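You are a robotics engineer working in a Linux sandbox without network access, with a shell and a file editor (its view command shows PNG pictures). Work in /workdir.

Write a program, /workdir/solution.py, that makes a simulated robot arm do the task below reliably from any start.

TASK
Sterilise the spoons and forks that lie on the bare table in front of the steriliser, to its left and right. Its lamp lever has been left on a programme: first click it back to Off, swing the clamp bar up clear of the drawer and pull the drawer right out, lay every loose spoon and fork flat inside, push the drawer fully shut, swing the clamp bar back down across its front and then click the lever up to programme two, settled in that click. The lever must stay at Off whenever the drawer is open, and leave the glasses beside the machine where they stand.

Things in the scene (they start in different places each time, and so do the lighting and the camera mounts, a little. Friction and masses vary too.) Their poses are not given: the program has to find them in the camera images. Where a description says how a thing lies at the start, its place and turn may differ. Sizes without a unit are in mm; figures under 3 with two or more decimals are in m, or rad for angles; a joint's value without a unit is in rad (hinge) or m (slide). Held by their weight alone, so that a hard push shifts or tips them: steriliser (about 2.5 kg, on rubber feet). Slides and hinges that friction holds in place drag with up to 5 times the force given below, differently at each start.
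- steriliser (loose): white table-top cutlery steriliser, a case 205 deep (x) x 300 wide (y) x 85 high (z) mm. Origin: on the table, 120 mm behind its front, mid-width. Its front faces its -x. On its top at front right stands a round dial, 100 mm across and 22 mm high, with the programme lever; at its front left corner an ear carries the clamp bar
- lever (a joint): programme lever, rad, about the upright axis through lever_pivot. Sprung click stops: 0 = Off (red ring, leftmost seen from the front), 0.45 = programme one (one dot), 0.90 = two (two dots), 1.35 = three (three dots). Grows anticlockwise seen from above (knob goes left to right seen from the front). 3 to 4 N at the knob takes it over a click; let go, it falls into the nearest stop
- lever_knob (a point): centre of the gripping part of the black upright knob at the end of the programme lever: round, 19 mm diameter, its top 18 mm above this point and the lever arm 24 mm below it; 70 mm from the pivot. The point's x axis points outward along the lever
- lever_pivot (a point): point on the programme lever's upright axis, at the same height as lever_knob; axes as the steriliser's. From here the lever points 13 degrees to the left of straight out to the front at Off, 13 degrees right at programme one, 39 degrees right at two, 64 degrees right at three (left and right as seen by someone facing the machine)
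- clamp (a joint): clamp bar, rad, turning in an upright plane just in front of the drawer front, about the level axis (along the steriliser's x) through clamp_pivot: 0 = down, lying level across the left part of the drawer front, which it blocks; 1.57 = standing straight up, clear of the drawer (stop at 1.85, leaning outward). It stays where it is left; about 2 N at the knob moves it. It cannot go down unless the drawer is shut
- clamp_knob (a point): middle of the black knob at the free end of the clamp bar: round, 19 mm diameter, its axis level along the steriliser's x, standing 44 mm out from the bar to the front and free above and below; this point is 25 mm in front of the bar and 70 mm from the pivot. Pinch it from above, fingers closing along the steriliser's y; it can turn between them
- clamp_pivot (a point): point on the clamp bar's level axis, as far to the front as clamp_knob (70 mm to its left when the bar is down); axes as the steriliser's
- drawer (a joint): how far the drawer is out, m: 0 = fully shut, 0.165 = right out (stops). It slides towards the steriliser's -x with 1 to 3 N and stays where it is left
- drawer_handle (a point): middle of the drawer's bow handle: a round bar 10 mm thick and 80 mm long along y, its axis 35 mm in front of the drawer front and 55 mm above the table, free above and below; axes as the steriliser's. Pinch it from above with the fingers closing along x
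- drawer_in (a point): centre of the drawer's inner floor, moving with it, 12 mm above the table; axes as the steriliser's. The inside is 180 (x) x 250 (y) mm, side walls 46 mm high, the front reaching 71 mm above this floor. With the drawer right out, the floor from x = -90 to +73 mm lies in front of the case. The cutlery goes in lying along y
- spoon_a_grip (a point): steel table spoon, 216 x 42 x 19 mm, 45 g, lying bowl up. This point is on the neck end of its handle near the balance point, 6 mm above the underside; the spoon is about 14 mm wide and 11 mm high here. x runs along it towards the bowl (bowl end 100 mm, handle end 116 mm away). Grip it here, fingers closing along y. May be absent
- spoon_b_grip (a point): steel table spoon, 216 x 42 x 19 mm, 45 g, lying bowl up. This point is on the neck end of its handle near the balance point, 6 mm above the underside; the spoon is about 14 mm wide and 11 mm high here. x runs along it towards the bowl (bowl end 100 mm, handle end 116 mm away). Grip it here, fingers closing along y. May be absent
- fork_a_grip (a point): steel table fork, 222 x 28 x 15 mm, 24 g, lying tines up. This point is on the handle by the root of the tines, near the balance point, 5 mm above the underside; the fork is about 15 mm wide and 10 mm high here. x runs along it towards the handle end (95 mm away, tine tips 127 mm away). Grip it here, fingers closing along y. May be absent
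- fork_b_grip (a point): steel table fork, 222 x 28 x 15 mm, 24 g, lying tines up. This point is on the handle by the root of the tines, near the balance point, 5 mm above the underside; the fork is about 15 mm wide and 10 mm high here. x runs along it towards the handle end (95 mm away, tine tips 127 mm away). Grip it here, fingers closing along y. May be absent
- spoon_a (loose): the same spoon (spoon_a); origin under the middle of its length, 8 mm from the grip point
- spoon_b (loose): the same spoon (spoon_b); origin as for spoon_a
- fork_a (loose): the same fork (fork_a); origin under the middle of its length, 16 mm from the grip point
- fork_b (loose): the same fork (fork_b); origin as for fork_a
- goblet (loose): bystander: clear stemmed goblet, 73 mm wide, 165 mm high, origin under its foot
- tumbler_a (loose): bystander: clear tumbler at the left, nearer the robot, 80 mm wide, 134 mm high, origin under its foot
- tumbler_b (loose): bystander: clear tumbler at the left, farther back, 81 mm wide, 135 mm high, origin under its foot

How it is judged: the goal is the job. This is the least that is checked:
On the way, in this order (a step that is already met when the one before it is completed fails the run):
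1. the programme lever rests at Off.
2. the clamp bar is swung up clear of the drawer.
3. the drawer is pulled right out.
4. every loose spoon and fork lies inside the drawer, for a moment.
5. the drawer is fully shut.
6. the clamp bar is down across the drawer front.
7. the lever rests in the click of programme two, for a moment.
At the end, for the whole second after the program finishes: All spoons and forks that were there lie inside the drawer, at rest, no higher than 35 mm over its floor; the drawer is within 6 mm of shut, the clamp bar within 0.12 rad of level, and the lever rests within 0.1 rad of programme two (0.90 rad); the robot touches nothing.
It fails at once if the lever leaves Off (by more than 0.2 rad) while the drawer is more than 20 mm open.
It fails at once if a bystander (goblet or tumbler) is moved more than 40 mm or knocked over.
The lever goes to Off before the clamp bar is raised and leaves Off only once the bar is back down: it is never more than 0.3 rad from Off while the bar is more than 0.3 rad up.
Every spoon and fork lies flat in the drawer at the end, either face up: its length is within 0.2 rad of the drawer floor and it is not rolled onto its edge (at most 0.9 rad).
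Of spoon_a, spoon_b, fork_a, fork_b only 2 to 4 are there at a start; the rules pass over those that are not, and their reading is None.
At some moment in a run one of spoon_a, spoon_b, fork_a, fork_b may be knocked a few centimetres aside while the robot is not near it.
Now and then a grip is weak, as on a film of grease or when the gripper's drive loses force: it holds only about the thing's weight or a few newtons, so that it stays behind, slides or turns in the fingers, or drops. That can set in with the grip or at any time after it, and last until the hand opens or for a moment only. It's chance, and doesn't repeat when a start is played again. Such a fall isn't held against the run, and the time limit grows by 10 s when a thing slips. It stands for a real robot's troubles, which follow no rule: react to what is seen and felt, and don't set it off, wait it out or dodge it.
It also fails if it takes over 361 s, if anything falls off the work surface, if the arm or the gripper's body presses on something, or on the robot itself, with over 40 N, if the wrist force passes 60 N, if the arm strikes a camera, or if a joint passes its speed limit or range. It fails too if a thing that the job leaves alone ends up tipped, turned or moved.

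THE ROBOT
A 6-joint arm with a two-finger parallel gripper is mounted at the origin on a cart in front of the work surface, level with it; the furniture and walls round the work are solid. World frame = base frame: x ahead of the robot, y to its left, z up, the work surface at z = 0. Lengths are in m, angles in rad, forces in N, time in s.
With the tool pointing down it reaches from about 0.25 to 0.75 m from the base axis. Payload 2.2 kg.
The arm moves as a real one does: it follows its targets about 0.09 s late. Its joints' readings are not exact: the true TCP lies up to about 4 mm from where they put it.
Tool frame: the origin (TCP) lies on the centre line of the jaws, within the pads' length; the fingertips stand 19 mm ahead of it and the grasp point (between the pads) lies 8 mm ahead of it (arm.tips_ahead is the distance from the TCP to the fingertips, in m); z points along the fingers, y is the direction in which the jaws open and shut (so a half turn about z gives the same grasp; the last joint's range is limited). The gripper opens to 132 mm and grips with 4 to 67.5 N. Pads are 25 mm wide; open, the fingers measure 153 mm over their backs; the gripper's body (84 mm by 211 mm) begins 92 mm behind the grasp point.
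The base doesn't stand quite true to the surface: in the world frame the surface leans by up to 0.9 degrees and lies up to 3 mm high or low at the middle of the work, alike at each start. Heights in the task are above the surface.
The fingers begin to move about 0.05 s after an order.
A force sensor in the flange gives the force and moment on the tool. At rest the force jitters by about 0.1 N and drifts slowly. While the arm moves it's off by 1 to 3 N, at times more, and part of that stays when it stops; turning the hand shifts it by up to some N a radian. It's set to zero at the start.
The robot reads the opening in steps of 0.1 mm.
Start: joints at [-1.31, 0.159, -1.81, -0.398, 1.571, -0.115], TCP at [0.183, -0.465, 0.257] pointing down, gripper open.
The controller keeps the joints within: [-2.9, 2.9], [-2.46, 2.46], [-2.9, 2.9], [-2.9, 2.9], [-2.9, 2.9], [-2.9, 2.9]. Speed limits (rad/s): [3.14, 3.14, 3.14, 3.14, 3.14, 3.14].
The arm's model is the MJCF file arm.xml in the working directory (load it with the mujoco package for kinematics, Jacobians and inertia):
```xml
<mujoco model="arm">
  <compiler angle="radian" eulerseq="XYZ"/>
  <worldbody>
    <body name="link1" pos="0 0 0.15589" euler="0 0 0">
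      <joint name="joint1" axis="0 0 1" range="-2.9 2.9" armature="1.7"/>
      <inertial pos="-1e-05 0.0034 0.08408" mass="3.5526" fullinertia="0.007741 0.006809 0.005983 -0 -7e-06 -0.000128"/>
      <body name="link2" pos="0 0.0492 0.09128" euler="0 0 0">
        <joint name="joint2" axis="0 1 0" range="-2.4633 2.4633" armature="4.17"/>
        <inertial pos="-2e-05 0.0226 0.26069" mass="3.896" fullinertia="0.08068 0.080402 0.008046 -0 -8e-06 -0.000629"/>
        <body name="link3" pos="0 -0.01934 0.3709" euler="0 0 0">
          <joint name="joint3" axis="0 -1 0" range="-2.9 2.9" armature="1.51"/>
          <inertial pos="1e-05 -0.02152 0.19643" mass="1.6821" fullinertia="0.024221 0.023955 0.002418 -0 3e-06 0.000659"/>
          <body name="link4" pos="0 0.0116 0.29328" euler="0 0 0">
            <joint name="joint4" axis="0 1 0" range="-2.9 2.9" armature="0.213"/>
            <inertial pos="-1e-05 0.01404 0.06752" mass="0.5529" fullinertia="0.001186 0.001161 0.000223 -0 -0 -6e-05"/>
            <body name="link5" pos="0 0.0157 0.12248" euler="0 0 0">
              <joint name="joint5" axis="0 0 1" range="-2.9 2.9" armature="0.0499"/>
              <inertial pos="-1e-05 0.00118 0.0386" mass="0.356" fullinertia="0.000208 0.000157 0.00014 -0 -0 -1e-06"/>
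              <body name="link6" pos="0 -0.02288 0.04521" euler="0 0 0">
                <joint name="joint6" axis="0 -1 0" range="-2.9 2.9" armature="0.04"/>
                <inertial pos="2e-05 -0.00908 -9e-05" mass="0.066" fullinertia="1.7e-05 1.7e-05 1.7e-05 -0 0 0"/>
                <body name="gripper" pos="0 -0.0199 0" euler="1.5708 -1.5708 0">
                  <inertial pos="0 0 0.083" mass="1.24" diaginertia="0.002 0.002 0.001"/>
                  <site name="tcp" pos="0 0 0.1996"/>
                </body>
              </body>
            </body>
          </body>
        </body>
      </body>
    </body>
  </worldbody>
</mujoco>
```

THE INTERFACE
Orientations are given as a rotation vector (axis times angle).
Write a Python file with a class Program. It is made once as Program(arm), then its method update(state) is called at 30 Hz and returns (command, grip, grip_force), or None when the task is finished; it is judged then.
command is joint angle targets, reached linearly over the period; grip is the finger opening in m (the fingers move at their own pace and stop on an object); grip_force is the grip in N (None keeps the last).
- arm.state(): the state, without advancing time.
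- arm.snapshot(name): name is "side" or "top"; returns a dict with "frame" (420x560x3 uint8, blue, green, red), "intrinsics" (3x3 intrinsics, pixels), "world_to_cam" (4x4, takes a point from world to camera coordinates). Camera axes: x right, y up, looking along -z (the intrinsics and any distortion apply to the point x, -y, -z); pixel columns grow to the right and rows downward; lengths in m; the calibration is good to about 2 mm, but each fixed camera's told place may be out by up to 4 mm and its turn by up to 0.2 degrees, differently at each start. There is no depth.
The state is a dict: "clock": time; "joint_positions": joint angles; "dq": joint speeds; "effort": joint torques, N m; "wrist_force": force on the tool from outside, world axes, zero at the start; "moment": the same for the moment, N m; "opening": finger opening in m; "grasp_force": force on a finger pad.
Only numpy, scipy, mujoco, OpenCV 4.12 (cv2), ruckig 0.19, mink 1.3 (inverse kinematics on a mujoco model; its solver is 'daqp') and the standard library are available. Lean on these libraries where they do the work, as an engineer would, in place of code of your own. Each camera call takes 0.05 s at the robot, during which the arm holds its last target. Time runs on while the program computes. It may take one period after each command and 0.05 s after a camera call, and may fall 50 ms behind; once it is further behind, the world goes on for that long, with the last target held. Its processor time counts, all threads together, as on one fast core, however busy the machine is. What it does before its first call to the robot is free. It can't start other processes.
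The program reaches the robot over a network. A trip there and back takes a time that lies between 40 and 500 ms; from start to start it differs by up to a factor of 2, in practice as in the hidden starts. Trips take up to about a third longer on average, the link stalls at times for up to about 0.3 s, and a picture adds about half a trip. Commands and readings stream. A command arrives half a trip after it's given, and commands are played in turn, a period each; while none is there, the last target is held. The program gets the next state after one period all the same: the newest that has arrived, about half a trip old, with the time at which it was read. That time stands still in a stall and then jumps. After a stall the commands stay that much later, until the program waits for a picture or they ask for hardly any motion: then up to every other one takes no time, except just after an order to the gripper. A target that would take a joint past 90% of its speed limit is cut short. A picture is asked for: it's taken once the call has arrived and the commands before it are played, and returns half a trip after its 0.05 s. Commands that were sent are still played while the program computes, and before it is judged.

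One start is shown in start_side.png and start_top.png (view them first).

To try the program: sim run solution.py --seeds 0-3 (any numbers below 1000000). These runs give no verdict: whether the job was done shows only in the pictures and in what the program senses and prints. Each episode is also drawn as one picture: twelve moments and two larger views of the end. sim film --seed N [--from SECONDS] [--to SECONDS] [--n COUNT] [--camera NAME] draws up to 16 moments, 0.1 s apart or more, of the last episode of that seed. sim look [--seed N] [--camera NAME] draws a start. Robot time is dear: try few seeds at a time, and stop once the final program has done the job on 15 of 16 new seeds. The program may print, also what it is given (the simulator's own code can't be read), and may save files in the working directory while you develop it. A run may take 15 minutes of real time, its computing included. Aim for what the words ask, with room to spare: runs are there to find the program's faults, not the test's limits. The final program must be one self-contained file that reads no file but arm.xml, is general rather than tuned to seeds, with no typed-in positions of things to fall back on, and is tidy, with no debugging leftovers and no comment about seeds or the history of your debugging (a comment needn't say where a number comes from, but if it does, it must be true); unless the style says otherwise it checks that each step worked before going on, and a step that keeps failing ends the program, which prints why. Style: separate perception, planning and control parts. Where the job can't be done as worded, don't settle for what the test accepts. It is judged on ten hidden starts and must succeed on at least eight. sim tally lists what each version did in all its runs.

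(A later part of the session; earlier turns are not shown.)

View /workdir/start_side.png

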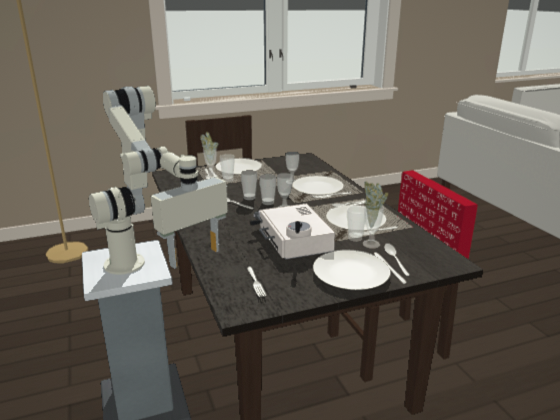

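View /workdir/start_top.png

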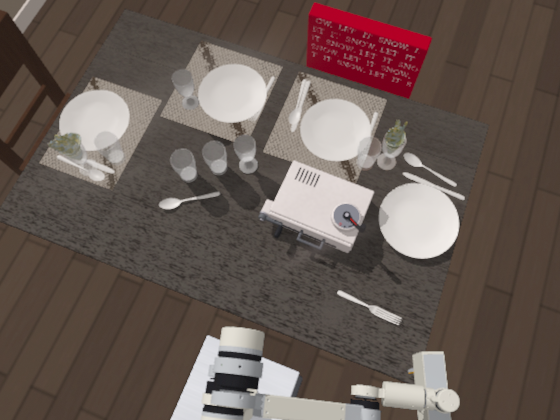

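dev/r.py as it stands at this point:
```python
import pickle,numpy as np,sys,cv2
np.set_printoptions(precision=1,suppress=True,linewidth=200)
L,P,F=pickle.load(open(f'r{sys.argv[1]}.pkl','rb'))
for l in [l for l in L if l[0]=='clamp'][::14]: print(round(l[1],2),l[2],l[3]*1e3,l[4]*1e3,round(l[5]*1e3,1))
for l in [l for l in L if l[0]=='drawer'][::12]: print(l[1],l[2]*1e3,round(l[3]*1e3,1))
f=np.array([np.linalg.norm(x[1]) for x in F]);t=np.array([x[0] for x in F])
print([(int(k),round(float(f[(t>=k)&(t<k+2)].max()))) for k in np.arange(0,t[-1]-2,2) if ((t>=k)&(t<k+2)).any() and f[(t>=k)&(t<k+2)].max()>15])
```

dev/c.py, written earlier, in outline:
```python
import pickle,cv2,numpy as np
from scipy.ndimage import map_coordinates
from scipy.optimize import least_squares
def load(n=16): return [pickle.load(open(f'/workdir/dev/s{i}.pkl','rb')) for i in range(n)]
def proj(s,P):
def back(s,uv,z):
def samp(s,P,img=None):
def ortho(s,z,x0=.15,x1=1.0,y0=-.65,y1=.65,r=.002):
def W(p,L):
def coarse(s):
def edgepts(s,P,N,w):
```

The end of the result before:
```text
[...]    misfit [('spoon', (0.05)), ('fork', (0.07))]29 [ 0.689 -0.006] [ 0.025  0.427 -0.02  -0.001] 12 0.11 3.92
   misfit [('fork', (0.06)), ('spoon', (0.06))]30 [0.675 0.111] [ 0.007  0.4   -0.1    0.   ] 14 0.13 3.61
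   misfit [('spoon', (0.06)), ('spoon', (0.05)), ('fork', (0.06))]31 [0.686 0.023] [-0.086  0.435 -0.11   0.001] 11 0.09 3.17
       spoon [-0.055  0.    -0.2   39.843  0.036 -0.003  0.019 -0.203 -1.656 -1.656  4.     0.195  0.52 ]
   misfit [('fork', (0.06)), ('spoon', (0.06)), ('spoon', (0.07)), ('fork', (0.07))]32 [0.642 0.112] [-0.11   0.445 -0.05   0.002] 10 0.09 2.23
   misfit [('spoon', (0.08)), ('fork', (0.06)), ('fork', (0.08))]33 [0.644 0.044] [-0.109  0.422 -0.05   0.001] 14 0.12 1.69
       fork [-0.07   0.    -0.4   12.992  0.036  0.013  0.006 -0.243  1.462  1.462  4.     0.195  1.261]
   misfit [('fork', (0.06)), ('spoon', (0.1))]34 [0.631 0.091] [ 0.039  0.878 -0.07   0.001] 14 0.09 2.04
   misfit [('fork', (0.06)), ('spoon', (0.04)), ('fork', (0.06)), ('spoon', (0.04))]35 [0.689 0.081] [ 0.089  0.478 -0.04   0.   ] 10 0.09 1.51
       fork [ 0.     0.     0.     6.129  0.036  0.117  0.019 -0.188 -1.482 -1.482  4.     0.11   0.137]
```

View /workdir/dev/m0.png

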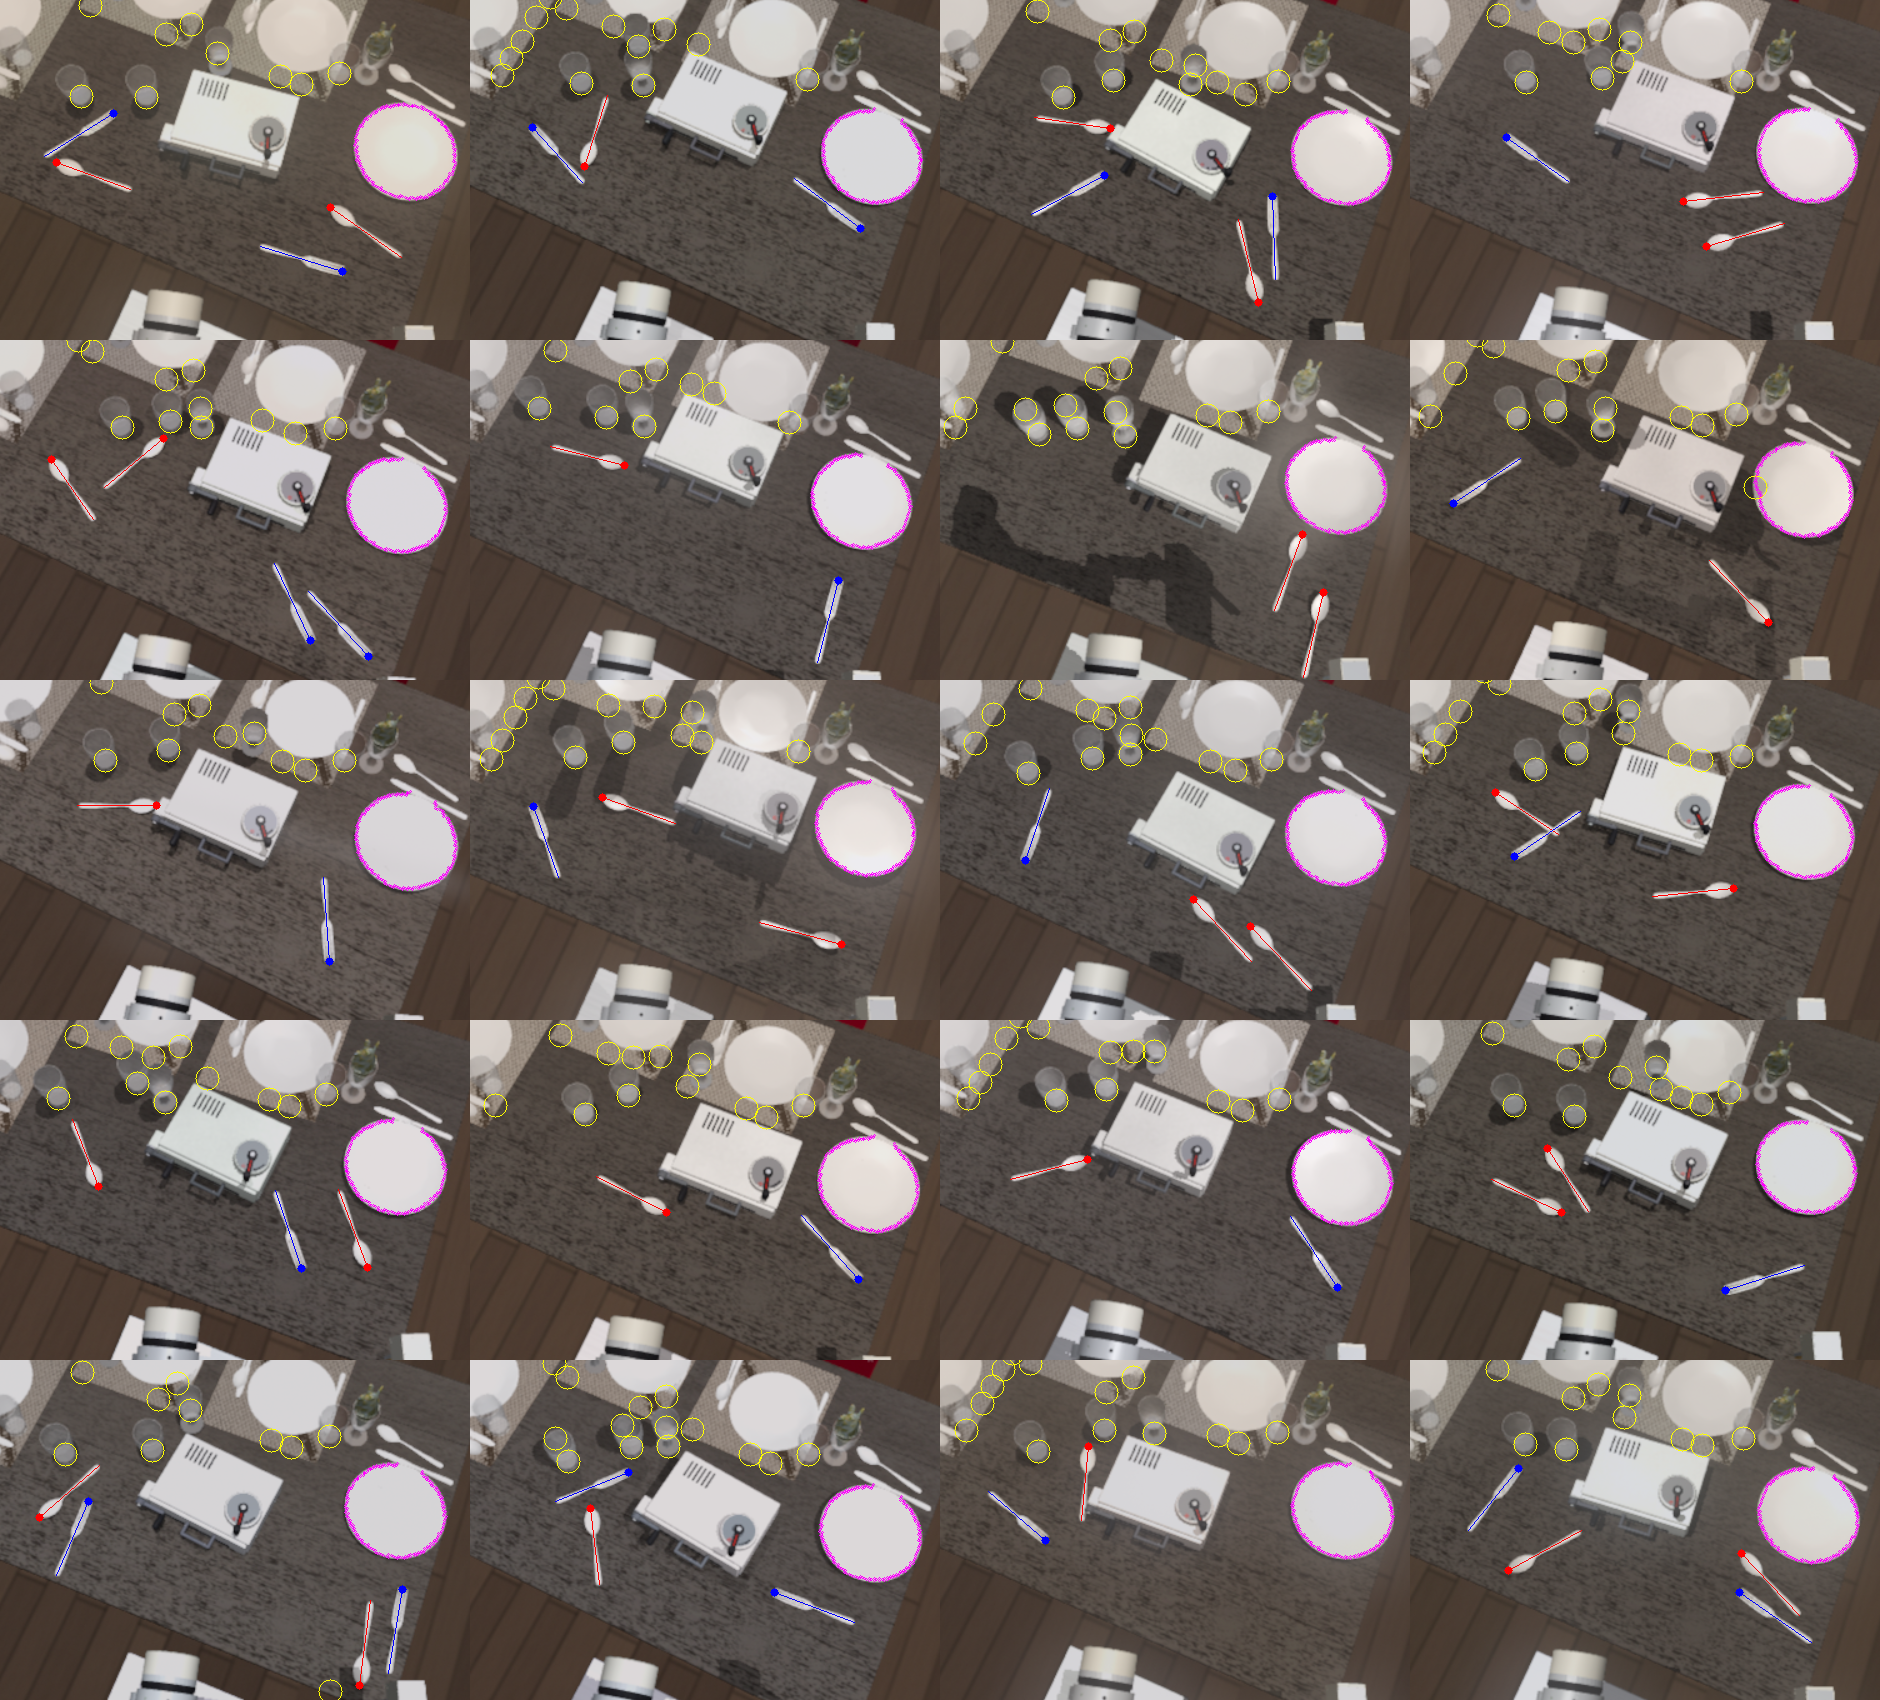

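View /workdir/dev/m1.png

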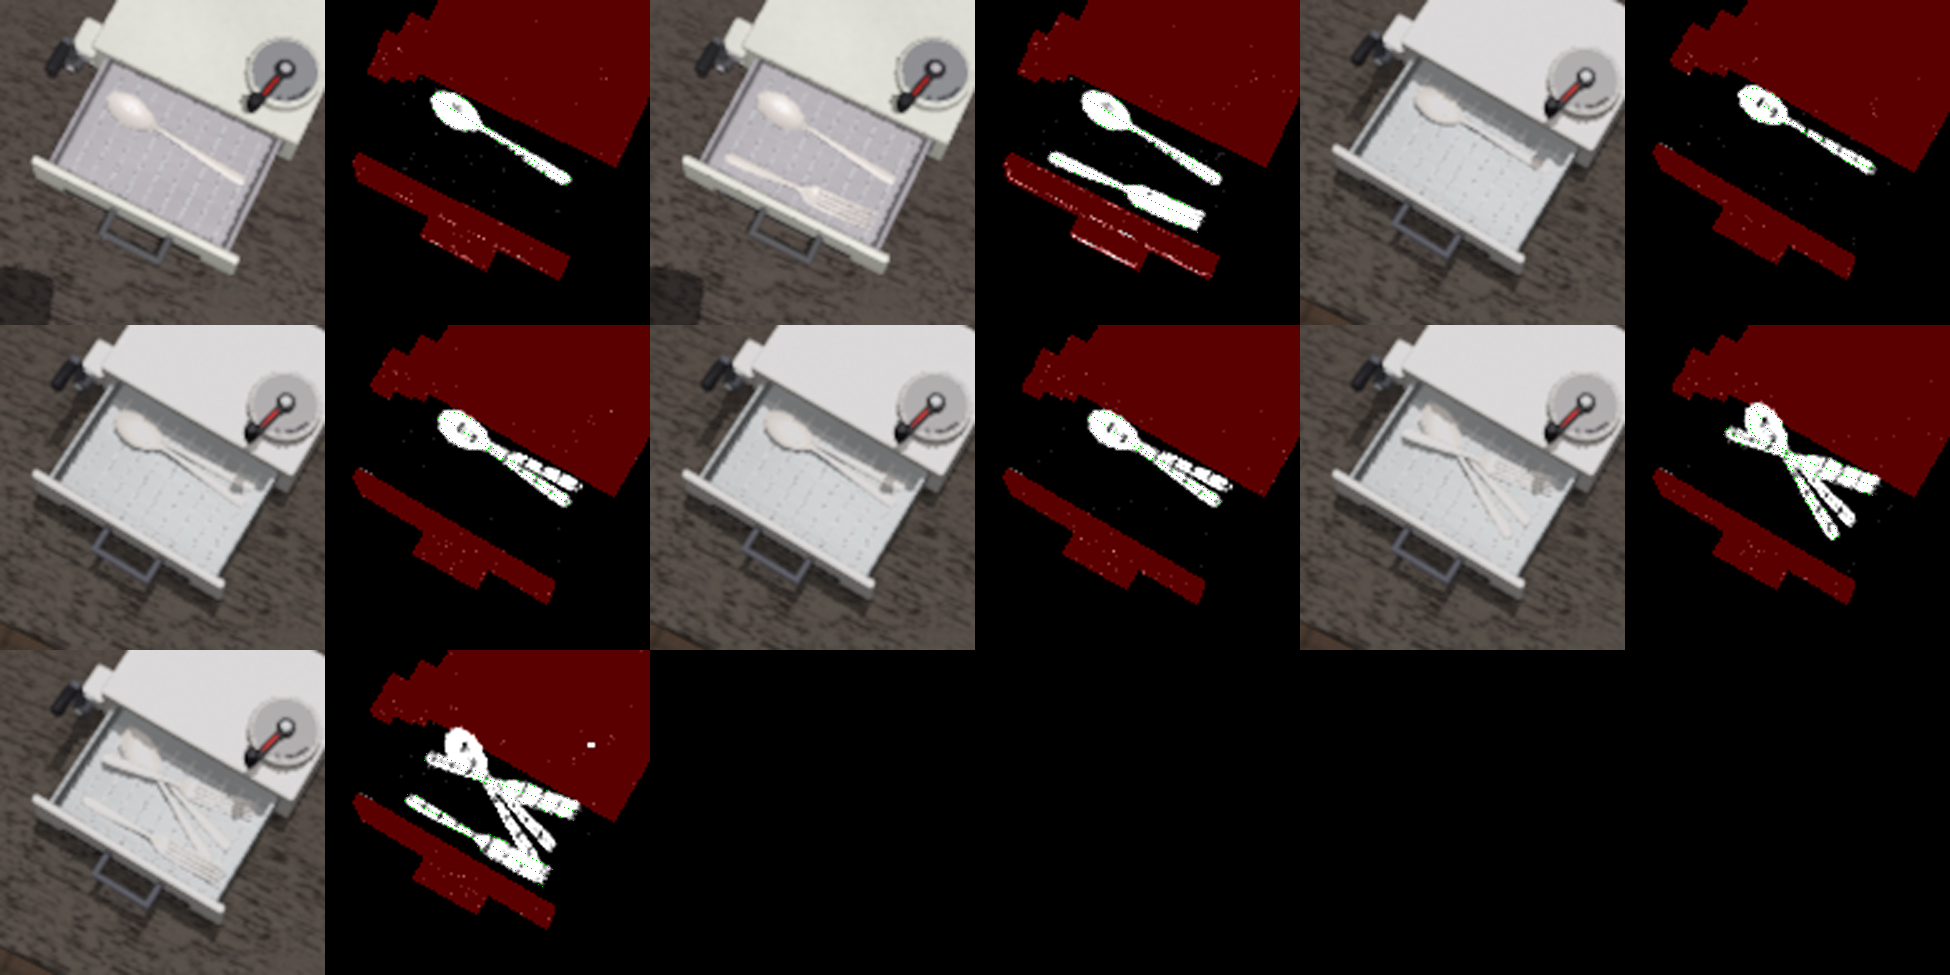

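```bash
cd /workdir/dev; cat > e2.py <<'E'
import pickle
class Program:
    def __init__(s,arm): s.arm=arm;s.r=Robot(arm);s.g=s.run()
    def update(s,st): s.r.observe(st);return next(s.g,None)
    def run(s):
        r=s.r;o=[]
        for yaw in (-.27,1.3):
            yield from r.travel(np.array([.3,-.45,.3,yaw,0]),.036,20)
            yield from r.settle()
            o.append((r.pose,s.arm.snapshot('side')))
        pickle.dump(o,open('/workdir/dev/hand.pkl','wb'))
E
cat p0_head.py p1_perc.py p2_plan.py p3_ctrl.py e2.py > ../exp2.py; cd ..; sim run exp2.py --seeds 3; rm exp2.py; cd dev; python - <<'E'
from c import *
o=[]
for p,s in pickle.load(open('hand.pkl','rb')):
    Z,X=np.meshgrid(np.arange(.28,-.03,-.0004),np.arange(-.14,.14,.0004),indexing='ij')
    im=samp(s,W([p[0],p[1],-.27],np.stack([X,X*0,Z+p[2]],-1)))
    for k in range(-14,28,2):
        a=int((.28-k*.01)/.0004);b=int((k*.01+.14)/.0004)
        cv2.line(im,(0,a),(10,a),(0,255,0));cv2.putText(im,str(k*10),(12,a+4),0,.4,(0,255,0));cv2.line(im,(b,0),(b,10),(0,255,0));cv2.putText(im,str(k*10),(b-10,22),0,.4,(0,255,0))
    o.append(im)
cv2.imwrite('m0.png',np.hstack(o))
E
```

View /workdir/dev/m0.png

```text
seed 3: ran (5.28 s)
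  peaks (forces smoothed over 0.04 s; joint_speed as a share of its limit): {'wrist_N': 1.9, 'joint_speed': 0.57}
seed 3 drawn, picture: /workdir/pics/film_42_3.png
1 run
```

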